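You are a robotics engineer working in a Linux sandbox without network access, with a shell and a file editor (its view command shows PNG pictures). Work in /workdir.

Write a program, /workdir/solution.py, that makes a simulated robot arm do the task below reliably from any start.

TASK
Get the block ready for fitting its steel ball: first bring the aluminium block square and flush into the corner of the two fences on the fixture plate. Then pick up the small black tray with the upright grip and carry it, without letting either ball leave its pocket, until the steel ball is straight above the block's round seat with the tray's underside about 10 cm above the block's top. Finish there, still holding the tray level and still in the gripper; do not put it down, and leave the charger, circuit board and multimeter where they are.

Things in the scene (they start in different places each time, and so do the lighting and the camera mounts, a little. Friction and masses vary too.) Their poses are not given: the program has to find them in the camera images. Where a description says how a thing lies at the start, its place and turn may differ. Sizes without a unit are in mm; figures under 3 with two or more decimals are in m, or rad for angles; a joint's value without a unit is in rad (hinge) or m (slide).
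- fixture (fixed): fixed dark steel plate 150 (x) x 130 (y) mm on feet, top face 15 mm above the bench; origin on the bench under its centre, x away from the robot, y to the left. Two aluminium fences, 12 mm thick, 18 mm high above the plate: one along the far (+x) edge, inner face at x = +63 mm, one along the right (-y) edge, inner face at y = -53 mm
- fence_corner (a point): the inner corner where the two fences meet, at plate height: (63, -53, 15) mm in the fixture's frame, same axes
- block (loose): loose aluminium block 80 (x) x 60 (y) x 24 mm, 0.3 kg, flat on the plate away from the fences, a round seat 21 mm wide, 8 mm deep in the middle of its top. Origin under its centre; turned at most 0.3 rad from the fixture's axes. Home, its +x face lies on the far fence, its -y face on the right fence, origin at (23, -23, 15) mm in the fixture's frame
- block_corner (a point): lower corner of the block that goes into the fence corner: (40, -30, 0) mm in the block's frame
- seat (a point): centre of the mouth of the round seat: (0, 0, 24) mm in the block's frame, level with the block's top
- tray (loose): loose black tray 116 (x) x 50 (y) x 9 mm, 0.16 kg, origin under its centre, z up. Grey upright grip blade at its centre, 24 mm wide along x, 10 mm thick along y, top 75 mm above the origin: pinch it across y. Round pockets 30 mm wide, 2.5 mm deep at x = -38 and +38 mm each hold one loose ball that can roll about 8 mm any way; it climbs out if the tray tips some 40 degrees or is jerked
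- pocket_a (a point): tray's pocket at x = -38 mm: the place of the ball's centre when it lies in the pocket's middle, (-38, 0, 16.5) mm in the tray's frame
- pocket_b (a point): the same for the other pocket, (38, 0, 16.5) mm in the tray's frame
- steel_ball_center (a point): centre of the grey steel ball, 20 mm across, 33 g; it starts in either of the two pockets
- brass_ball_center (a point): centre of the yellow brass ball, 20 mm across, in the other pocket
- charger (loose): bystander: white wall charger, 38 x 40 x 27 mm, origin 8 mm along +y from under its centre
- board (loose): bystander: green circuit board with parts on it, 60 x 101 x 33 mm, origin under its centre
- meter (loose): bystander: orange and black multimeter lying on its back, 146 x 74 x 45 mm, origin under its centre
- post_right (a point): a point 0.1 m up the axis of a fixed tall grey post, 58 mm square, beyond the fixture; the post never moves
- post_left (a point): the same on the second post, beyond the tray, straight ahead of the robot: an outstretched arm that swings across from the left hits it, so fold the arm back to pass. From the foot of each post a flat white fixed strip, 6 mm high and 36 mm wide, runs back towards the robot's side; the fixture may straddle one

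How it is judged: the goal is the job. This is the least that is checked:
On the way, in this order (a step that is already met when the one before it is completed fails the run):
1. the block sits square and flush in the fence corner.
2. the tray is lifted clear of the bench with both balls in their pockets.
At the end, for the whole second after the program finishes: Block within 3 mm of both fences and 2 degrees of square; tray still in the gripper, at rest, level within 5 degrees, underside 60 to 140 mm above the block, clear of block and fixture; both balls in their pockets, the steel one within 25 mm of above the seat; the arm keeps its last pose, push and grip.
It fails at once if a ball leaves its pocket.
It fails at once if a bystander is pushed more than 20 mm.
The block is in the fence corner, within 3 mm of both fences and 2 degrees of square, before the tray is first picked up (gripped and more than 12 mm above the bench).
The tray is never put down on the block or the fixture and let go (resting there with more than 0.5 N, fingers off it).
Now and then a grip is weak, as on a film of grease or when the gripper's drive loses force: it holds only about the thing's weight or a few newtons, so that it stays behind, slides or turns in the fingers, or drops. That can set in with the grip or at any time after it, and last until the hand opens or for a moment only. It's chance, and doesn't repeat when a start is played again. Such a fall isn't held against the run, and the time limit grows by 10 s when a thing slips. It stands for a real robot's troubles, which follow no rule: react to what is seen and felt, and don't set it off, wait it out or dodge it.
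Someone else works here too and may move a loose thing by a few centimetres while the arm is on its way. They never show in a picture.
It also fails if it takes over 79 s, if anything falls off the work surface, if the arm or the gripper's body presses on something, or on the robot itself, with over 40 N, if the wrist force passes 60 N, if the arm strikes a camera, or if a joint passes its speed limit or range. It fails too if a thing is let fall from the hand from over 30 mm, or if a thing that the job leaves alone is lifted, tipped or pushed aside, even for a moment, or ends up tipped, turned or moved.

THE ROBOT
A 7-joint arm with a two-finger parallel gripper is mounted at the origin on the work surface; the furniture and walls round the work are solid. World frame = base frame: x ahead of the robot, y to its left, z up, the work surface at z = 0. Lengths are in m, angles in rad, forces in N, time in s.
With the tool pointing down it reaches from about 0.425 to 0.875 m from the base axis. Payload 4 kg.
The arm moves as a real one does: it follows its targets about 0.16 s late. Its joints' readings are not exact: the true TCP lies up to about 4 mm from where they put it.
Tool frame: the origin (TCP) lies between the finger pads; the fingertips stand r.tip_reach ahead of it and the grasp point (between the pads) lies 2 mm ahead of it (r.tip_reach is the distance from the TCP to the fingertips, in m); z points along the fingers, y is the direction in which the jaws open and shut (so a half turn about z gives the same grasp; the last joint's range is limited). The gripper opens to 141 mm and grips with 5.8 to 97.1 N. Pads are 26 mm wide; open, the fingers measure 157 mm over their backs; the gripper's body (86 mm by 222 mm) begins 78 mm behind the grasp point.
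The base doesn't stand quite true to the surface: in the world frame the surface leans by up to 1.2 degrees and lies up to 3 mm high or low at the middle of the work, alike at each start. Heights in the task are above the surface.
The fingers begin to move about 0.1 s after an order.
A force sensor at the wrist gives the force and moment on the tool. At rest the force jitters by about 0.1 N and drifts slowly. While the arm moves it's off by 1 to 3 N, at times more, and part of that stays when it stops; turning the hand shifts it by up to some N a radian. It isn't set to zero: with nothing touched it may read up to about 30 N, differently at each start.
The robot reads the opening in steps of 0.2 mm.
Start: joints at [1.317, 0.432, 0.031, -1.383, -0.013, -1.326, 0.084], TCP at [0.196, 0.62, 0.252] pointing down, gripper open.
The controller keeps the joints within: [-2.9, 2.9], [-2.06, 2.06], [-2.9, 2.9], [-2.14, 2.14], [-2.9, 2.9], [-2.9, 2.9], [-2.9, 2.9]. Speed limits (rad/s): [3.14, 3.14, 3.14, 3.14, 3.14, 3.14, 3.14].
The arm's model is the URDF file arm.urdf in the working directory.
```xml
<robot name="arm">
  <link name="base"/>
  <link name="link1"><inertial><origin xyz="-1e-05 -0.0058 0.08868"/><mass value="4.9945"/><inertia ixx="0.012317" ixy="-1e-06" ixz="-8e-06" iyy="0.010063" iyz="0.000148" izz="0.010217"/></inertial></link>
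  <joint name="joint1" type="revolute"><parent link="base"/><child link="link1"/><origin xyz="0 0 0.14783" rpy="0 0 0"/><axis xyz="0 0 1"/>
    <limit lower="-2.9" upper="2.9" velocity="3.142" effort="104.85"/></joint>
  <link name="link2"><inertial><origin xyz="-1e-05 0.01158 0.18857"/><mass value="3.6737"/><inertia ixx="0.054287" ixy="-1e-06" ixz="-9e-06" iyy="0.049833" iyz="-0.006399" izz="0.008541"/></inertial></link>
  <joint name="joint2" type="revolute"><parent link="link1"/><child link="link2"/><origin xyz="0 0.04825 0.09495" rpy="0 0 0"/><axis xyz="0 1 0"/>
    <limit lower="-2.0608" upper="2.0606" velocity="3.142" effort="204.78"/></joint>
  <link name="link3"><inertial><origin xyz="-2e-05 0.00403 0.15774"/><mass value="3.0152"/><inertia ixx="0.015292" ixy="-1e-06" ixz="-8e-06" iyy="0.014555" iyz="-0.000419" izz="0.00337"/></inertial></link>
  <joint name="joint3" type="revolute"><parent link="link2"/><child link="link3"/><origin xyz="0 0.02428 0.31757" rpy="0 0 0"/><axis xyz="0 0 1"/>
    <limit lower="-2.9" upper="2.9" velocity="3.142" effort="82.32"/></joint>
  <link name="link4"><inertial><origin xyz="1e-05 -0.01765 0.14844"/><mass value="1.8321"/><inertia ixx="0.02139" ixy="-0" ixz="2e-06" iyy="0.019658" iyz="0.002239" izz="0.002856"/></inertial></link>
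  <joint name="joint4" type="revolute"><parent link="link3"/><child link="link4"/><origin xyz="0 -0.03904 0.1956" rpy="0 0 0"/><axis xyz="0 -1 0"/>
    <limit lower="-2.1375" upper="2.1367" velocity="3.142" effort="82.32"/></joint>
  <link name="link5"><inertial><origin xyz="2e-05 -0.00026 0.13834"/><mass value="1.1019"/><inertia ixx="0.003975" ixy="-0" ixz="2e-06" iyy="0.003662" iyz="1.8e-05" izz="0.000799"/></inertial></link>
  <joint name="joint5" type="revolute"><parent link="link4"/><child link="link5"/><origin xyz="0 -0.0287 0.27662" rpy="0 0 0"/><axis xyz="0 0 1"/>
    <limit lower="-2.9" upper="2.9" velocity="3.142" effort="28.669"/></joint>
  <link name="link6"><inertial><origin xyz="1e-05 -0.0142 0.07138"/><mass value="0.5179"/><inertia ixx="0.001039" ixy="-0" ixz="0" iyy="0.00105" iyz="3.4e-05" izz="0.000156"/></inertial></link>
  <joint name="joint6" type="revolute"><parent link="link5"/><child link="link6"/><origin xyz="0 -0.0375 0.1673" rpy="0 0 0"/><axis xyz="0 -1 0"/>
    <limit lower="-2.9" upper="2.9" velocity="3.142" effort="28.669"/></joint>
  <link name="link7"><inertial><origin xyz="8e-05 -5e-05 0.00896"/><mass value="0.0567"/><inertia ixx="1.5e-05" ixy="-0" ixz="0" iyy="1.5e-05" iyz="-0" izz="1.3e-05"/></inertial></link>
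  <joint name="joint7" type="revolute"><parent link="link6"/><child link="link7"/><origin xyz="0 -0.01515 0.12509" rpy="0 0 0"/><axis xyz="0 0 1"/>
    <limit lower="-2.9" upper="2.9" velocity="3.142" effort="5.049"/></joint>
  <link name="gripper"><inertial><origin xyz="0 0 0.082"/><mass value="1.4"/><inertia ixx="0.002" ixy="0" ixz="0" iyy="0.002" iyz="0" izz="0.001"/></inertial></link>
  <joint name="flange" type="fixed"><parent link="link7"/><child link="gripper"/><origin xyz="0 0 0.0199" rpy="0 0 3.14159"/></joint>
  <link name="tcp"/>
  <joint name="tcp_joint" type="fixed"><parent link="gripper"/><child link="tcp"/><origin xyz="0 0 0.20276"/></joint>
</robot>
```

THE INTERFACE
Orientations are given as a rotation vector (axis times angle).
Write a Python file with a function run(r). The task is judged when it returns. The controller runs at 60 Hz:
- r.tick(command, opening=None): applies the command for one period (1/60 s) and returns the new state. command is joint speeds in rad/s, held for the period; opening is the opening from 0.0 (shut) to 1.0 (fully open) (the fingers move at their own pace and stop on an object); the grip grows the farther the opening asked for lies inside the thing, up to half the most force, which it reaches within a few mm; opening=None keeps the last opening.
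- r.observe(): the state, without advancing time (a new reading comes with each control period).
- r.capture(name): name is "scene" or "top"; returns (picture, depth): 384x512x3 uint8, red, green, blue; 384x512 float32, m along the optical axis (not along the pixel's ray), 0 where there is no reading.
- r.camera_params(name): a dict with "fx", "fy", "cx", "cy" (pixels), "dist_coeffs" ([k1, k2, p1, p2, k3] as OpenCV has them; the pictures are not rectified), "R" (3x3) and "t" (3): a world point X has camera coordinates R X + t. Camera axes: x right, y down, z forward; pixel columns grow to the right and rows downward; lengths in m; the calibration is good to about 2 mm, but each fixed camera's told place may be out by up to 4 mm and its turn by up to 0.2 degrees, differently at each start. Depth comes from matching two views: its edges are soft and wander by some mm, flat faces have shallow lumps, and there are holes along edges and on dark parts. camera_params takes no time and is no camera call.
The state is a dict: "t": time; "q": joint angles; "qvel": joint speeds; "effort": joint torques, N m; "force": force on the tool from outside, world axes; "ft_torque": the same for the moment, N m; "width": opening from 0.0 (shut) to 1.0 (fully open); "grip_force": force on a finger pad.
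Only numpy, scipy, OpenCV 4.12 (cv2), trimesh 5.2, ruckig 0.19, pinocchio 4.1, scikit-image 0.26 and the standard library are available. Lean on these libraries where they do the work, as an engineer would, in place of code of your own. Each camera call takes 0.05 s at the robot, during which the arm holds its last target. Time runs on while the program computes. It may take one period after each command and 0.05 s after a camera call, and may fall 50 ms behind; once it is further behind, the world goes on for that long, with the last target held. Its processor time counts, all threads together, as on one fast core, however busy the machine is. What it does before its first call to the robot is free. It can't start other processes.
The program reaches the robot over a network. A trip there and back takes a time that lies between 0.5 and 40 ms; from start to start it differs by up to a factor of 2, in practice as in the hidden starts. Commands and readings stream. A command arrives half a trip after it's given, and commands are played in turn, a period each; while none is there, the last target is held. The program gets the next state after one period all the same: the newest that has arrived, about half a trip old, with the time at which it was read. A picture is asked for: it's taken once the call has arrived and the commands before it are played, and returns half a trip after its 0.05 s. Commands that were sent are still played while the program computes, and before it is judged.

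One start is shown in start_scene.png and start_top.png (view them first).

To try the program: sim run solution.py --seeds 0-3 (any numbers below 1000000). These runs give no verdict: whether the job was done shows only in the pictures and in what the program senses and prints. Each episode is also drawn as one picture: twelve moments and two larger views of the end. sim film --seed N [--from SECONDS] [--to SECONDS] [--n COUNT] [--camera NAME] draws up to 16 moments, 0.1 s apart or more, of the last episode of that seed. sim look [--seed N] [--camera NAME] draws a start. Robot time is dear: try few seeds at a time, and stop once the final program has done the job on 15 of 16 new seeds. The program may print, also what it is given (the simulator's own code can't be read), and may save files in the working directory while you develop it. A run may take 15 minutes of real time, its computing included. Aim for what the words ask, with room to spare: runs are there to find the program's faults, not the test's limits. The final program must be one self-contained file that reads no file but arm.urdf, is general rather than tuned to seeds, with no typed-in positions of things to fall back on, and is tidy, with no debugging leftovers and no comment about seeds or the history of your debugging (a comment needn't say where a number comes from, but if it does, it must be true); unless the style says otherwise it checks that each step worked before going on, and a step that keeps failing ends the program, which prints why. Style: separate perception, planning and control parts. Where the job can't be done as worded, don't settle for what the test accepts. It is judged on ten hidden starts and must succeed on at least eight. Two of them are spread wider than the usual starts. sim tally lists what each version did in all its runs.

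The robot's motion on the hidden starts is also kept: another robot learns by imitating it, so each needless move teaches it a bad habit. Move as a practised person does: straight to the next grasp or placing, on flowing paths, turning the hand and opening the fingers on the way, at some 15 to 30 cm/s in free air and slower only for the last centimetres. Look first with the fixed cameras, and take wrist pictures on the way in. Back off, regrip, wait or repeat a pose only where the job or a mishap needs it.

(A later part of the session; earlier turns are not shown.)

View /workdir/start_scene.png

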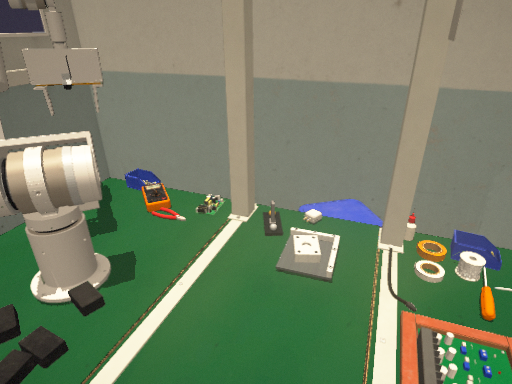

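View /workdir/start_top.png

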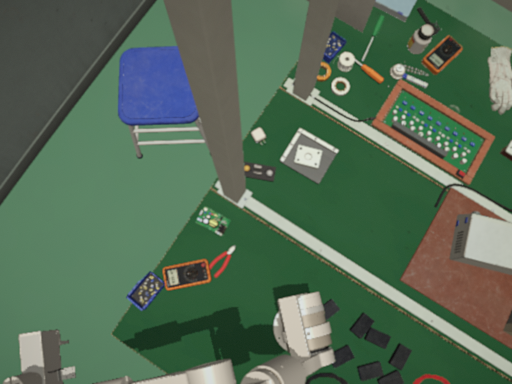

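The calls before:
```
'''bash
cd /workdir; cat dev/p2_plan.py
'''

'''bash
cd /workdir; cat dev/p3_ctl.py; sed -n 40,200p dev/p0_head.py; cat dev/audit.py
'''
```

```text
# ======================================================================================
# Planning
# ======================================================================================

JOINT_RANGE = np.array([2.8, 1.95, 2.8, 2.10, 2.8, 2.0, 2.8])
FULL_OPENING = 0.141
APPROACH_OPENING = 0.050
FINGERTIP = 0.014
PAD_HALF_WIDTH = 0.013
FREE_SPEED = 0.28
CARRY_SPEED = 0.2
HOVER_HEIGHT = 0.100
RATE = 60
HALF_TURN = flat_pose(0, 0, 0, np.pi)


class ArmModel:
    """The arm's kinematics, and its bulk as spheres measured from depth pictures of it."""

    def __init__(self):
        self.model = pin.buildModelFromUrdf("arm.urdf")
        self.data = self.model.createData()
        self.tool = self.model.frames[self.model.getFrameId("tcp")].placement.homogeneous
        self.mount = self.model.jointPlacements[1].homogeneous

        def rod(joint, start, end, radius):
            count = int(np.linalg.norm(np.subtract(end, start)) / radius) + 2
            return [(joint, *point, radius) for point in np.linspace(start, end, count)]

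        def on_tool(points, radius=0.0):
            return [(6, *point, radius) for point in apply(self.tool, points)]

        across, along = [-0.029, 0.029], [-0.111, 0.111]
        body = np.vstack([grid_points(across, spaced(*along, 0.023), [-0.205, -0.078]),
                          grid_points(across, along, spaced(-0.205, -0.078, 0.022)[1:-1]),
                          grid_points([0], along, [-0.205, -0.078]),
                          grid_points([-0.060], [-0.016, 0.016], [-0.115, -0.078])])
        arm = (rod(1, (0, -0.11, 0), (0, 0, 0), 0.10) + rod(1, (0, 0.024, 0.1), (0, 0.024, 0.45), 0.058)
               + rod(3, (0, -0.03, 0), (0, 0.095, 0), 0.066)
               + rod(3, (0, -0.029, 0.07), (0, -0.029, 0.3), 0.040)
               + rod(4, (0, 0, 0.05), (0, 0, 0.14), 0.032)
               + rod(5, (0, -0.012, 0), (0, 0.077, 0), 0.041)
               + rod(5, (0, -0.015, 0.045), (0, -0.015, 0.125), 0.031) + on_tool(body))
        fingers = on_tool(grid_points([0], [-0.028, 0.028], [-0.06, -0.03, 0.0]), 0.016)
        spheres = np.array(arm + fingers)
        self.body = body
        self.joints = spheres[:, 0].astype(int)
        self.centres, self.radii = spheres[:, 1:4], spheres[:, 4]
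        self.tips = np.arange(len(spheres)) >= len(arm)

    def stand_on(self, base):
        self.model.jointPlacements[1] = pin.SE3(base @ self.mount)

    def frames(self, configurations):
        """Poses of the seven joints and their Jacobian, for each configuration."""
        poses, jacobians = [], []
        for q in configurations:
            jacobians.append(pin.computeJointJacobians(self.model, self.data, q).copy())
            poses.append([placement.homogeneous for placement in self.data.oMi][1:])
        return np.array(poses), np.array(jacobians)

    def tcp(self, q):
        pin.forwardKinematics(self.model, self.data, q)
        return self.data.oMi[7].homogeneous @ self.tool

    def joint_step(self, q, twist):
        """Joint motion that gives the TCP a small shift and turn, sparing joints near their ends."""
        J = pin.computeFrameJacobian(self.model, self.data, q, self.model.getFrameId("tcp"),
                                     pin.LOCAL_WORLD_ALIGNED)
        ease = np.clip((JOINT_RANGE + 0.02 - np.abs(q)) / 0.1, 0.02, 1)
        return ease * (J.T @ np.linalg.solve((J * ease) @ J.T + 1e-6 * np.eye(6), twist))

    def upright_joints(self, T):
        """Joints that come close to a TCP pose with the elbow straight up: a first guess."""
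        shoulder, upper, fore, hand, sideways = 0.243, 0.513, 0.444, 0.348, 0.048
        wrist = apply(T, [0, 0, -hand]) - shoulder * UP
        out = max(np.hypot(*wrist[:2]), 0.1)
        elbow = np.arccos(np.clip((wrist @ wrist - upper ** 2 - fore ** 2) / (2 * upper * fore),
                                  np.cos(JOINT_RANGE[3]), 1))
        lift = np.arctan2(out, wrist[2]) - np.arctan2(fore * np.sin(elbow), upper + fore * np.cos(elbow))
        q = np.array([np.arctan2(wrist[1], wrist[0]) + sideways / out, lift, 0, -elbow, 0, 0, 0])
        R = HALF_TURN[:3, :3] @ self.tcp(q)[:3, :3].T @ T[:3, :3] @ HALF_TURN[:3, :3]
        q[4:] = np.arctan2(R[1, 2], R[0, 2]), -np.arccos(np.clip(R[2, 2], -1, 1)), np.arctan2(R[2, 1], -R[2, 0])
        return np.clip(q, -JOINT_RANGE, JOINT_RANGE)

    def covers(self, q, points):
        """Which points lie on the robot."""
        poses = self.frames([q])[0][0, self.joints]
        centres = np.einsum("sij,sj->si", poses[:, :3, :3], self.centres) + poses[:, :3, 3]
        near = cKDTree(centres).query(points, distance_upper_bound=0.13)[0] < 0.13
        return near | (np.linalg.norm(points[:, :2], axis=1) < 0.2)


@dataclass
class Waypoint:
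    """A TCP pose to pass and the speed there. With `pose` None the planner places it; with
    `level_only` it holds only the pose's lean. `close` lets the fingers near the things."""
    pose: np.ndarray = None
    speed: float = FREE_SPEED
    close: bool = True
    level_only: bool = False


@dataclass
class Option:
    """One way to end a move: what it costs, its last waypoints, and the pose it is meant to reach."""
    cost: float
    lead_in: list
    goal: np.ndarray


class Obstacles:
    """What the arm has to keep away from."""

    def __init__(self, seen, held=None, tray=True):
        """`held` is the tray's pose in the tool frame if it is in the hand; `tray` False leaves it out."""
        self.tall = [POST.at(post) for post in seen.posts]
        self.low = [Box((-2, -2, -1), (2, 2, 0.03)), FIXTURE_BULK.at(seen.fixture)]
        if tray and held is None:
            self.low += [TRAY_BULK.at(seen.tray), BLADE.at(seen.tray)]
        self.shoulder = Box((-0.15, -0.15, 0), (0.15, 0.15, 0.36))
        mounts = [camera.frame[:3, 3] + 0.06 * grid_points(*[[-1, 1]] * 3)
                  for camera in seen.cameras.values()]
        self.clutter = cKDTree(np.vstack([seen.clutter] + mounts))
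        # The carried tray counts as deeper than it is, to leave room for it to slip.
        corners = grid_points(spaced(-0.058, 0.058, 0.03), [-0.025, 0.025], [-0.015])
        self.load = np.zeros((0, 3)) if held is None else apply(held, corners)


class Planner:
    """Finds joint paths by Gauss-Newton steps on pose errors, lack of room and roughness."""

    MIN_ROOM = 0.012
    POSE_WEIGHTS = np.array([300, 300, 300, 60, 60, 60]) ** 2

    def __init__(self, arm, obstacles):
        self.arm, self.obstacles = arm, obstacles
        extra = len(obstacles.load)
        self.joints = np.r_[arm.joints, np.full(extra, 6)].astype(int)
        self.centres = np.vstack([arm.centres, apply(arm.tool, obstacles.load)])
        self.radii = np.r_[arm.radii, np.zeros(extra)]
        self.tips = np.r_[arm.tips, np.ones(extra, bool)]

    def _crowding(self, poses, close):
        """Spheres short of room: (configuration, sphere, place, room, shortfall, way out) arrays."""
        links = poses[:, self.joints]
        places = np.einsum("nsij,sj->nsi", links[..., :3, :3], self.centres) + links[..., :3, 3]
        everything = np.ones(places.shape[:2], bool)
        modest = np.full(len(places), 0.025)
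        checks = [(box, np.where(close, 0.035, 0.06), everything) for box in self.obstacles.tall]
        checks += [(box, modest, ~(close[:, None] & self.tips)) for box in self.obstacles.low]
        checks.append((self.obstacles.shoulder, modest, everything & (self.joints >= 5)))
        found = []
        for box, wanted, applies in checks:
            frame = np.eye(4) if box.frame is None else box.frame
            local = (places - frame[:3, 3]) @ frame[:3, :3]
            rough = np.maximum(box.low - local, local - box.high)
            rough = np.maximum(np.maximum(rough[..., 0], rough[..., 1]), rough[..., 2])
            n, s = np.nonzero(applies & (rough - self.radii < wanted[:, None]))
            if len(n):
                distance, away = box.distance(places[n, s])
                found.append((n, s, distance - self.radii[s], wanted[n], away))
        distance, nearest = self.obstacles.clutter.query(places, distance_upper_bound=0.11)
        n, s = np.nonzero(distance - self.radii < 0.045)
        away = (places[n, s] - self.obstacles.clutter.data[nearest[n, s]]) / distance[n, s, None]
        found.append((n, s, distance[n, s] - self.radii[s] - 0.01, np.full(len(n), 0.035), away))
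        n, s, room, wanted, away = map(np.concatenate, zip(*found))
        return n, s, places[n, s], room, np.maximum(wanted - room, 0), away

    def _linearise(self, Q, waypoints):
        """Normal equations for each configuration, its TCP, pose error and least room."""
        poses, jacobians = self.arm.frames(Q)
        tcps = poses[:, 6] @ self.arm.tool
        J = jacobians.copy()
        J[:, :3] += np.cross(jacobians[:, 3:], tcps[:, :3, 3, None], axis=1)
        errors, held = np.zeros((len(Q), 6)), np.zeros((len(Q), 6))
        for k, waypoint in enumerate(waypoints):
            if waypoint.pose is None:
                continue
            turn = tcps[k, :3, :3] @ waypoint.pose[:3, :3].T
            if waypoint.level_only:
                errors[k, 3:], held[k, 3:5] = np.cross(UP, turn @ UP), 1
            else:
                errors[k], held[k] = np.r_[tcps[k, :3, 3] - waypoint.pose[:3, 3], pin.log3(turn)], 1
        weighted = J.transpose(0, 2, 1) * (held * self.POSE_WEIGHTS)[:, None]
        H, g = weighted @ J, (weighted @ errors[..., None])[..., 0]

        close = np.array([waypoint.close for waypoint in waypoints])
        n, s, places, room, shortfall, away = self._crowding(poses, close)
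        wrench = np.c_[away, np.cross(places, away)]
        slopes = np.einsum("ki,kij->kj", wrench, jacobians[n]) * (np.arange(7) <= self.joints[s, None])
        weights = 150.0 * (shortfall > 0)
        np.add.at(H, n, weights[:, None, None] * slopes[:, :, None] * slopes[:, None])
        np.add.at(g, n, -(weights * shortfall)[:, None] * slopes)
        least_room = np.full(len(Q), 0.035)
        np.minimum.at(least_room, n, np.where(shortfall > 0, room, 1))

        excess = Q - np.clip(Q, -JOINT_RANGE + 0.02, JOINT_RANGE - 0.02)
        H += 3e3 * (excess != 0)[:, None] * np.eye(7)
        g += 3e3 * excess
        miss = np.linalg.norm(errors * held * [1, 1, 1, 0.15, 0.15, 0.15], axis=1)
        miss[(np.abs(Q) > JOINT_RANGE + 0.01).any(1)] = 1.0
        return H, g, tcps[:, :3, 3], J[:, :3], miss, least_room

    def postures(self, waypoints, guesses, rest, rounds):
        """Joints for each waypoint on its own, near `rest`; also the pose errors and the room."""
        Q = np.array(guesses)
        for _ in range(rounds):
            H, g = self._linearise(Q, waypoints)[:2]
            step = -np.linalg.solve(H + 0.4 * np.eye(7), (g + 0.2 * (Q - rest))[..., None])[..., 0]
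            Q += step / np.maximum(np.abs(step).max(1, keepdims=True) / 0.4, 1)
            Q = np.clip(Q, -JOINT_RANGE, JOINT_RANGE)
        return Q, *self._linearise(Q, waypoints)[4:]

    def _smooth(self, Q, waypoints):
        """Relax a path whose first configuration is fixed."""
        count = len(Q)
        first = np.diff(np.eye(count), axis=0)
        second = np.diff(np.eye(count), 2, axis=0)
        rough = 3.0 * second.T @ second + 0.5 * first.T @ first
        joint_roughness, diagonal = np.kron(rough, np.eye(7)), np.arange(count)
        for _ in range(25):
            H, g, places, J = self._linearise(Q, waypoints)[:4]
            blocks = 12 * np.einsum("ab,aki,bkj->aibj", rough, J, J, optimize=True)
            blocks[diagonal, :, diagonal] += H + 0.05 * np.eye(7)
            hessian = blocks.reshape(7 * count, -1) + joint_roughness
            gradient = g + rough @ Q + 12 * np.einsum("aki,ak->ai", J, rough @ places)
            step = -np.linalg.solve(hessian[7:, 7:], gradient.ravel()[7:]).reshape(-1, 7)
            size = np.abs(step).max()
            Q[1:] += step / max(size / 0.15, 1)
            if size < 0.002:
                break
        return Q

    def path(self, start, lead_out, option, arrival, level=None):
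        """A path from `start` through `lead_out`, across free air and through the option's lead-in,
        where the joints are roughly `arrival`. With `level`, a TCP pose, the hand keeps that lean
        and moves gently. None if the path found is not safe."""
        lead_in, out = option.lead_in, np.zeros((0, 7))
        if lead_out:
            out = self.postures(lead_out, [start] * len(lead_out), start, 5)[0]
        into = self.postures(lead_in, [arrival] * len(lead_in), arrival, 6)[0]
        between = self._first_crossing(out[-1] if lead_out else start, into[0])
        free = Waypoint(level, FREE_SPEED if level is None else CARRY_SPEED, close=False, level_only=True)
        waypoints = lead_out + [free] * len(between) + lead_in
        waypoints.insert(0, Waypoint(speed=waypoints[0].speed))
        Q = self._smooth(np.vstack([start, out, between, into]), waypoints)
        path = Path(self.arm, Q, [waypoint.speed for waypoint in waypoints], option.goal,
                    lead_in=len(Q) - len(lead_in), gentle=level is not None)

        samples = np.arange(3 * len(Q) - 2) / 3
        probes = [Waypoint(level, close=waypoints[int(x)].close or waypoints[int(np.ceil(x))].close,
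                           level_only=True) for x in samples]
        lean_error, room = self._linearise(path.at_waypoint(samples), probes)[4:]
        safe = (self._linearise(Q, waypoints)[4].max() < 0.0015
                and lean_error.max() < lean_error[0] + 0.004
                and room.min() >= min(self.MIN_ROOM, room[0] - 0.002))
        return path if safe else None

    def _first_crossing(self, leave, arrive):
        """Joints between two configurations, to be relaxed into a path."""
        ends = np.array([self.arm.tcp(q)[:3, 3] for q in (leave, arrive)])
        count = int(max(np.linalg.norm(ends[1] - ends[0]) / 0.06, np.abs(arrive - leave).max() / 0.2))
        shares = np.linspace(0, 1, count + 2)[1:-1, None]
        between = leave + shares * (arrive - leave)
        # To swing past a post, begin with the arm folded so that the path stays on its near side.
        right, left = np.sort(np.arctan2(ends[:, 1], ends[:, 0]))
        if any(right < np.arctan2(post.frame[1, 3], post.frame[0, 3]) < left
               for post in self.obstacles.tall):
            folded = np.array([-0.3, 0.0, -2.05, 0.0, -1.4])
            between[:, 1:6] += np.minimum(2 * np.sin(np.pi * shares), 1) * (folded - between[:, 1:6])
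        return between

    def ranked(self, start, options):
        """Yield the options that can be reached, best first, each with its joints."""
        waiting, rated = sorted(options, key=lambda option: option.cost), []
        while waiting or rated:
            if waiting and (not rated or rated[0][0] > waiting[0].cost + 0.25):
                rated = sorted(rated + self._rate(start, waiting[:12]), key=lambda entry: entry[0])
                waiting = waiting[12:]
            else:
                yield rated.pop(0)[1:]

    def paths(self, start, lead_out, options, level=None):
        """Yield safe paths to the best few options."""
        for option, arrival in islice(self.ranked(start, options), 6):
            path = self.path(start, lead_out, option, arrival, level)
            if path is not None:
                yield path

    def _rate(self, start, options):
        """(cost with distance and tightness added, option, joints) of the options within reach."""
        ends = [option.lead_in[-1] for option in options]
        fronts = [option.lead_in[0] for option in options]
        guesses = np.array([self.arm.upright_joints(end.pose) for end in ends])
        goals, miss, room = self.postures(ends, guesses, guesses, 10)
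        _, front_miss, front_room = self.postures(fronts, goals, goals, 5)
        miss, room = np.maximum(miss, front_miss), np.minimum(room, front_room)
        extra = 0.15 * np.linalg.norm(goals - start, axis=1) + (np.maximum(0.024 - room, 0) / 0.014) ** 2
        return [(option.cost + extra[k], option, goals[k]) for k, option in enumerate(options)
                if miss[k] < 0.002 and room[k] >= self.MIN_ROOM + 0.002]


class Path:
    """A smooth joint path with a speed limit at each waypoint; `lead_in` numbers the waypoint at
    which the final approach begins, and a `gentle` path spares the balls any jerk."""

    JOINT_SPEED = 1.3

    def __init__(self, arm, Q, speeds, goal, lead_in, gentle):
        places = np.array([arm.tcp(q)[:3, 3] for q in Q])
        # Distance along the path is the TCP's, with a share for the joints so that turns count too.
        steps = np.hypot(np.linalg.norm(np.diff(places, axis=0), axis=1),
                         0.1 * np.abs(np.diff(Q, axis=0)).max(1))
        self.knots = np.r_[0, np.cumsum(np.maximum(steps, 1e-4))]
        self.spline = CubicSpline(self.knots, Q, bc_type="natural")
        self.trace = CubicSpline(self.knots, places, bc_type="natural")
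        self.speeds, self.lead_in, self.gentle = np.array(speeds), lead_in, gentle
        self.acceleration = 0.4 if gentle else 0.7
        self.goal, self.end = goal, Q[-1]

    def waypoint_at(self, distance):
        return np.interp(distance, self.knots, np.arange(len(self.knots)))

    def at_waypoint(self, index):
        return self.spline(np.interp(index, np.arange(len(self.knots)), self.knots))

    def timed(self):
        """Distances along the path, one for each control period, from rest to rest."""
        s = spaced(0, self.knots[-1], min(0.001, self.knots[-1] / 4))
        limit = np.min([np.interp(s, self.knots, self.speeds) ** 2,
                        (self.JOINT_SPEED / (np.abs(self.spline(s, 1)).max(1) + 1e-9)) ** 2,
                        1.5 * self.acceleration / (np.linalg.norm(self.trace(s, 2), axis=1) + 1e-9)], axis=0)
        limit[[0, -1]] = 0
        gain = 2 * self.acceleration * s
        limit = np.minimum.accumulate(limit - gain) + gain
        limit = np.minimum.accumulate((limit + gain)[::-1])[::-1] - gain
        speed = np.sqrt(np.maximum(limit, 0))
        times = np.r_[0, np.cumsum(2 * np.diff(s) / (speed[1:] + speed[:-1]))]
        clock = np.arange(-4, times[-1] * RATE + 6) / RATE
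        return uniform_filter1d(np.interp(clock, times, s), 9, mode="nearest")


def hand_pose(thing, point, yaw, lean):
    """TCP pose at a point of a thing, jaws across the `yaw` direction, fingers leaning towards it."""
    return thing @ flat_pose(*point, yaw) @ pose(rotvec=(0, np.pi - lean, 0)) @ HALF_TURN


def push_options(fixture, block):
    """Ways to cradle the block's free corner between the open fingers and slide it home.

    One finger meets the near face and the other the left face, so each presses the block flat
    on the fence opposite. The path ends at the right fence, a little short of the far one: meeting
    both at once can wedge the block askew. The option's goal is the TCP pose with the block home."""
    home = fixture @ BLOCK_HOME
    near_fence, on_fence = home @ pose((-0.012, 0.003, 0)), home @ pose((-0.008, -0.005, 0))
    options = []
    for cost, angle in ((0.0, 0.66), (0.15, 0.92), (0.2, 0.45), (0.4, 1.1)):
        ahead = np.array([np.sin(angle), -np.cos(angle), 0])
        between = np.array([-0.040, 0.030, 0]) + APPROACH_OPENING / 2 * np.array(
            [np.cos(angle), -np.sin(angle), 0])
        for lean in (0.0, -0.15, 0.15, -0.3, 0.3):
            # Leaning forwards the fingertips' corners touch; leaning back, the block's top edge.
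            front = (PAD_HALF_WIDTH * np.cos(lean) + FINGERTIP * np.sin(lean)
                     + 0.012 * max(-np.tan(lean), 0))
            height = 0.012 + FINGERTIP * np.cos(lean) + PAD_HALF_WIDTH * abs(np.sin(lean))
            cradle = hand_pose(np.eye(4), between - front * ahead + height * UP, angle - np.pi / 2, lean)
            for T in (cradle, cradle @ HALF_TURN):
                def beside(thing, gap, rise=0.0):
                    return thing @ shifted(T, (-gap, gap, rise))

                lead_in = [Waypoint(beside(block, 0.019, 0.065), 0.17),
                           Waypoint(beside(block, 0.016, 0.032), 0.09),
                           Waypoint(beside(block, 0.013, 0.010), 0.07),
                           Waypoint(beside(block, 0.007, 0.001), 0.06)]
                if (inverse(home) @ block)[1, 3] > 0.012:
                    lead_in += [Waypoint(beside(block, 0.0), 0.06),
                                Waypoint(beside(blend(block, near_fence, 0.5), 0.0), 0.06),
                                Waypoint(beside(near_fence, 0.0), 0.04)]
                lead_in.append(Waypoint(beside(on_fence, 0.0), 0.025))
                options.append(Option(cost + 1.5 * abs(lean), lead_in, home @ T))
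    return options


def after_push(fixture, T):
    """Waypoints that take the fingers off the block's faces and up."""
    return [Waypoint(shifted(T, fixture[:3, :3] @ [-gap, gap, rise]), speed)
            for gap, rise, speed in ((0.004, 0.001, 0.1), (0.010, 0.018, 0.17), (0.014, 0.05, 0.25))]


def along_fingers(T, stops):
    return [Waypoint(T @ pose((0, 0, -back)), speed) for back, speed in stops]


def pinch_options(tray, yaw, height, leans):
    """Ways to pinch the blade with the jaws across the `yaw` direction of the tray, the hand
    leaning by one of the angles. The option's goal is the TCP pose at the grip."""
    options = []
    for lean in np.radians(leans):
        grip = hand_pose(tray, (0, 0, height + 0.008 * abs(np.sin(lean))), yaw, lean) @ pose(-0.002 * UP)
        for T in (grip, grip @ HALF_TURN):
            lead_in = along_fingers(T, ((0.075, 0.17), (0.04, 0.13), (0.015, 0.09), (0.0, 0.05)))
            options.append(Option(0.5 * abs(lean), lead_in, T))
    return options


def carrying_grips(tray, leans=range(-16, 65, 8)):
    """Pinches across the blade's thickness, leaning along the tray to keep clear of a post."""
    return pinch_options(tray, 0.0, GRIP_HEIGHT, leans)


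def shifting_grips(tray):
    """Pinches on the blade's narrow edges, which turn the hand's long body along the tray."""
    return pinch_options(tray, np.pi / 2, GRIP_HEIGHT + 0.006, range(-32, 33, 8))


def roomy_places(arm, seen, bare, things):
    """Carrying grips at free places to which the tray can be slid; the goal is the tray's pose."""
    things = things[np.linalg.norm(things - seen.tray[:3, 3], axis=1) < 0.22]
    ground = cKDTree(np.vstack([bare, apply(seen.tray, TRAY_SHAPE.face * [1, 1, 0])]))
    corners = grid_points([-0.066, 0.066], [-0.033, 0.033], [0])
    steps = np.arange(-0.1, 0.11, 0.02)
    options = []
    for x, y, turn in grid_points(steps, steps, [0.0, 0.3, 0.6, -0.3]):
        place = seen.tray @ flat_pose(x, y, 0, turn)
        if np.allclose(place, seen.tray) or ground.query(apply(place, corners))[0].max() > 0.02:
            continue
        if any(TRAY_BULK.at(blend(seen.tray, place, share)).distance(things)[0].min(initial=1) < 0.014
               for share in (1.0, 0.75, 0.5, 0.25)):
            continue
        for grip in carrying_grips(place, (0, 16, 32)):
            body = apply(grip.goal, arm.body)
            if min(POST.at(post).distance(body)[0].min() for post in seen.posts) > 0.03:
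                options.append(Option(grip.cost + 5 * np.hypot(x, y) + 0.4 * abs(turn), grip.lead_in, place))
    return options


def slide_option(start, end):
    """Skim from one TCP pose to the other, just off the bench, and come down on it again."""
    skim = [Waypoint(shifted(blend(start, end, share), 0.005 * UP), speed)
            for share, speed in ((0.05, 0.06), (0.35, 0.1), (0.65, 0.1), (0.95, 0.04))]
    return Option(0.0, skim + [Waypoint(shifted(end, -0.002 * UP), 0.015)], end)


def lift_waypoints(T, held):
    """What is left of the straight lift that takes the tray above its neighbours."""
    now = (T @ held)[2, 3]
    return [Waypoint(shifted(T, (height - now) * UP), speed)
            for height, speed in ((0.02, 0.1), (0.055, 0.15)) if height > now + 0.008]


def hover_options(seen, held, yaw):
    """Level tray poses with the steel ball's pocket straight above the seat, turned from `yaw`."""
    seat = apply(seen.fixture @ BLOCK_HOME, SEAT)
    options = []
    for turn in 0.2 * np.arange(-15, 16):
        tray = flat_pose(*(seat + HOVER_HEIGHT * UP), yaw + turn) @ pose(-seen.steel * [1, 1, 0])
        T = tray @ inverse(held)
        options.append(Option(0.15 * abs(turn), [Waypoint(T, 0.06, close=False)], T))
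    return options


def set_down_options(place, held, grip, hand):
    """Stand the tray level at its place, or else as it hangs with the hand as it was at the grip."""
    options = []
    sag = (place - grip @ held)[2, 3]
    for cost, T in ((0.0, place @ inverse(held)), (1.0, shifted(grip, sag * UP))):
        stops = [(0.008, 0.03), (-0.004, 0.012)]
        if separation(hand, T)[0] > 0.1:
            stops.insert(0, (0.04, 0.15))
        options.append(Option(cost, [Waypoint(shifted(T, rise * UP), speed) for rise, speed in stops], T))
    return options


def clear_view_options(fixture):
    """Hand raised and drawn back from the fixture, out of both cameras' way."""
    bearing = np.arctan2(fixture[1, 3], fixture[0, 3])
    T = hand_pose(flat_pose(0, 0, 0, bearing), (0.34, 0, 0.26), 0.0, 0.0)
    poses = [T @ flat_pose(0, 0, 0, turn) for turn in np.arange(-2.4, 2.5, 0.6)]
    return [Option(0.0, [Waypoint(T, close=False)], T) for T in poses]
```

```text
# ======================================================================================
# Control
# ======================================================================================

BUMPED = "the hand bumped into something"


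class Controller:
    """Streams joint targets, works the gripper and watches the wrist force."""

    BUMP = 12.0
    TOUCH = 5.0
    FIRM_GRIP = 35.0
    LAG_TICKS = 11

    def __init__(self, robot, arm):
        self.robot, self.arm = robot, arm
        self.state = robot.observe()
        self.q = np.array(self.state["q"])
        self.opening = FULL_OPENING
        self.force = self.idle_force = np.array(self.state["force"])
        self.trail = deque([self.q], maxlen=self.LAG_TICKS + 5)

    @property
    def width(self):
        return self.state["width"] * FULL_OPENING

    @property
    def load(self):
        """Force on the hand, less what the sensor reads when nothing is touched."""
        return self.force - self.idle_force

    @property
    def grip_firm(self):
        return self.state["grip_force"] > self.FIRM_GRIP

    def target(self):
        return self.arm.tcp(self.q)

    def measured(self):
        return self.arm.tcp(np.array(self.robot.observe()["q"]))

    def tick(self, q=None, tare=False):
        speed = np.zeros(7) if q is None else np.clip((q - self.q) * RATE, -2.0, 2.0)
        self.state = self.robot.tick(speed, self.opening / FULL_OPENING)
        self.q = self.q + speed / RATE
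        self.trail.append(self.q)
        self.force = self.force + 0.4 * (self.state["force"] - self.force)
        if tare:
            self.idle_force = self.idle_force + 0.05 * np.clip(self.load, -2, 2)

    def settle(self, drift=0.003, alarm=None):
        """Hold the target until the TCP has kept within `drift` for as long as the arm lags."""
        places = deque(maxlen=self.LAG_TICKS)
        for _ in range(2 * RATE):
            self.tick()
            places.append(self.measured()[:3, 3])
            if (len(places) == places.maxlen and np.linalg.norm(np.ptp(places, axis=0)) < drift
                    or alarm is not None and alarm()):
                break

    def follow(self, path, events=(), alarm=None, touch_from=np.inf):
        """Follow a path. Returns None if all went well, or else why the arm stopped.

        Each event, (waypoint number, function), is called once on passing that waypoint, and
        `alarm` at every period; a reason returned by either brakes the arm on its path.
        From waypoint `touch_from` on contact is expected, and ends the move."""
        distances, events = path.timed(), list(events)
        progress, pace, reason = 0.0, 1.0, None
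        lingering = np.linalg.norm(self.load)
        while progress < len(distances) - 1 and pace > 0:
            progress += pace
            distance = np.interp(progress, np.arange(len(distances)), distances)
            reached = path.waypoint_at(distance)
            self.tick(path.spline(distance), tare=reached < touch_from)
            force = np.linalg.norm(self.load)
            lingering = min(lingering, force)
            if reached >= touch_from and force > self.TOUCH:
                return reason
            if force > self.BUMP + lingering:
                reason = BUMPED
                if not path.gentle or force > 2 * self.BUMP:
                    self._recoil()
                    break
            if reason is None and events and reached >= events[0][0]:
                reason = events.pop(0)[1]()
            if reason is None and alarm is not None:
                reason = alarm()
            if reason is not None:
                pace -= path.acceleration / (0.14 * RATE)
        return reason

    def _recoil(self):
        """Take the target back along its trail to before the contact."""
        for q in list(self.trail)[::-3]:
            self.tick(q)
        self.settle()

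    def press(self, directions, forces, ticks):
        """Push along each direction until it is resisted with about its force for some control
        periods; False if that never happens."""
        directions, forces = np.array(directions), np.array(forces)
        origin, firm = self.target()[:3, 3], 0
        for _ in range(6 * RATE):
            resistance = -directions @ self.load
            firm = firm + 1 if (resistance > 0.65 * forces).all() else 0
            if firm >= ticks:
                return True
            if np.linalg.norm(self.target()[:3, 3] - origin) > 0.07 or np.linalg.norm(self.load) > 35:
                break
            velocity = np.clip(0.003 * (forces - resistance), -0.025, 0.025) @ directions
            velocity += 0.0003 * self.load[2] * UP  # bearing down would only add friction
            self.tick(self.q + self.arm.joint_step(self.q, np.r_[velocity, 0, 0, 0] / RATE))
        return False

    def set_opening(self, opening):
        self.opening = opening

    def close(self, thickness):
        """Close gently on a thing; True if something that thick is then between the pads."""
        while self.opening > thickness - 0.006:
            self.opening -= 0.06 / RATE
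            self.tick()
        self.opening = 0.0
        for _ in range(RATE // 2):
            self.tick()
            if self.grip_firm:
                break
        return abs(self.width - thickness) < 0.003

    def open(self):
        self.opening = APPROACH_OPENING
        for _ in range(RATE):
            self.tick()
            if self.width > APPROACH_OPENING - 0.012:
                break


def flat_pose(x, y, z, yaw):
    return pose((x, y, z), (0, 0, yaw))


def yaw_of(T):
    return np.arctan2(T[1, 0], T[0, 0])


def tilt_of(T):
    return np.arccos(np.clip(T[2, 2], -1, 1))


def inverse(T):
    return np.linalg.inv(T)


def apply(T, points):
    return np.asarray(points) @ T[:3, :3].T + T[:3, 3]


def blend(A, B, share):
    """The pose that lies the given share of the way from A to B."""
    turn = pose(rotvec=share * pin.log3(B[:3, :3] @ A[:3, :3].T))
    T = turn @ A
    T[:3, 3] = A[:3, 3] + share * (B[:3, 3] - A[:3, 3])
    return T


def shifted(T, offset):
    return pose(offset) @ T


def separation(A, B):
    """Distance and angle between two poses."""
    return np.linalg.norm((A - B)[:3, 3]), np.linalg.norm(pin.log3(A[:3, :3].T @ B[:3, :3]))


def spaced(low, high, step):
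    return np.linspace(low, high, int(np.ceil((high - low) / step - 1e-9)) + 1)


def grid_points(xs, ys, zs):
    return np.stack(np.meshgrid(xs, ys, zs, indexing="ij"), -1).reshape(-1, 3)


@dataclass
class Box:
    low: tuple
    high: tuple
    frame: np.ndarray = None

    def at(self, frame):
        return Box(self.low, self.high, frame)

    def distance(self, points):
        """Signed distance of the points from the box, and the direction in which it grows."""
        frame = np.eye(4) if self.frame is None else self.frame
        low, high = np.array(self.low), np.array(self.high)
        local = (points - frame[:3, 3]) @ frame[:3, :3] - (low + high) / 2
        excess = np.abs(local) - (high - low) / 2
        deepest = excess.max(-1, keepdims=True)
        away = np.where(deepest > 0, np.maximum(excess, 0), excess == deepest)
        length = np.linalg.norm(away, axis=-1, keepdims=True)
        distance = np.where(deepest > 0, length, deepest)[..., 0]
        return distance, (np.copysign(away, local) / length) @ frame[:3, :3].T


# The things of the task, each in its own frame.
PLATE_TOP = 0.015
PLATE = Box((-0.075, -0.065, 0.005), (0.075, 0.065, PLATE_TOP))
FAR_FENCE = Box((0.063, -0.065, PLATE_TOP), (0.075, 0.065, 0.033))
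RIGHT_FENCE = Box((-0.075, -0.065, PLATE_TOP), (0.075, -0.053, 0.033))
FIXTURE_BULK = Box((-0.075, -0.065, -0.05), (0.075, 0.065, 0.039))
BLOCK = Box((-0.040, -0.030, 0.0), (0.040, 0.030, 0.024))
BLOCK_HOME = pose((0.023, -0.023, PLATE_TOP))
SEAT = np.array([0.0, 0.0, 0.024])
TRAY = Box((-0.058, -0.025, 0.0), (0.058, 0.025, 0.009))
TRAY_BULK = Box((-0.058, -0.025, -0.05), (0.058, 0.025, 0.027))
BLADE = Box((-0.012, -0.005, 0.0), (0.012, 0.005, 0.075))
POCKETS = np.array([[-0.038, 0.0, 0.0165], [0.038, 0.0, 0.0165]])
BALL_PLAY = 0.008
GRIP_HEIGHT = 0.050
POST = Box((-0.029, -0.029, -1.0), (0.029, 0.029, 3.0))


def fence_gaps(fixture, block):
    """Widest gap between the block and the far fence, the same for the right fence, and its turn."""
    relative = inverse(fixture) @ block
    far = apply(relative, [[0.040, -0.030, 0], [0.040, 0.030, 0]])[:, 0]
    right = apply(relative, [[-0.040, -0.030, 0], [0.040, -0.030, 0]])[:, 1]
    return FAR_FENCE.low[0] - far.min(), right.max() - RIGHT_FENCE.high[1], yaw_of(relative)


from t11 import *
import re,glob
names=sys.argv[1:] or [f[-10:-4] for f in sorted(glob.glob('../data/log_*.pkl'))]
tiles=[]
for n in names:
    n,_,lab=n.partition(':')
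    L=loadlog(n)
    if not L['marks'] or L['marks'][0][0]!='survey' or L['marks'][-1][0]!='carried': continue
    m0=L['marks'][0][3]; m=L['marks'][-1][3]
    def vw(k):
        nm,_,a,b,shot=L['shots'][k]; c=Camera(nm,L['params'][nm]); c.frame=m0['cams'][nm=='top']; return View(c,*shot),shot[0]
    (v0,p0),(v1,p1),(v2,p2)=vw(0),vw(len(L['shots'])-2),vw(len(L['shots'])-1)
    out=[]
    for a,b in ((v0,v1),(vw(1)[0],v2)):
        P=a.cloud(cv2.erode((~a.green).astype(np.uint8),np.ones((3,3)))>0,1); P=P[(P[:,2]>0.012)&(P[:,2]<0.05)&(P[:,0]>0.2)&(P[:,0]<0.75)&(P[:,1]>-0.45)]
        P=P[(FIXTURE_BULK.at(m0['fixture']).distance(P)[0]>0.015)&(TRAY_BULK.at(m0['tray']).distance(P)[0]>0.05)]
        g=P[b.green[b.locate(P)[0]]]; out.append((len(g),np.round(np.median(g,0)[:2]*100) if len(g)>15 else ''))
    T=m['got'] if m['got'] is not None else m['expected']; seat=apply(m['fixture']@BLOCK_HOME,SEAT)
    if max(o[0] for o in out)>15: print(n,lab,'bystander pixels now bare',out)
    im=draw(v1,[],p1,seat+[0,0,.07],f=3,w=52,h=58); u=np.rint(v1.camera.project(seat+[0,0,.07])[0])-[52,58]
    q=(v1.camera.project(np.array([seat,seat+[0,0,.1165]]))[0]-u+.5)*3
    cv2.circle(im,tuple(q[1].astype(int).tolist()),22,(0,0,255),1); cv2.circle(im,tuple(q[0].astype(int).tolist()),2,(0,0,255),-1)
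    cv2.putText(im,lab or n,(3,18),0,.6,(0,255,255),2)
    t=draw(v2,[],p2,seat+[0,0,.12],f=2,w=22,h=22); im[-t.shape[0]:,:t.shape[1]]=t; tiles.append(im)
tiles=tiles[-24:]; tiles+=[tiles[0]*0]*(-len(tiles)%6)
cv2.imwrite('a.png',np.vstack([np.hstack(tiles[k:k+6]) for k in range(0,len(tiles),6)]))
```

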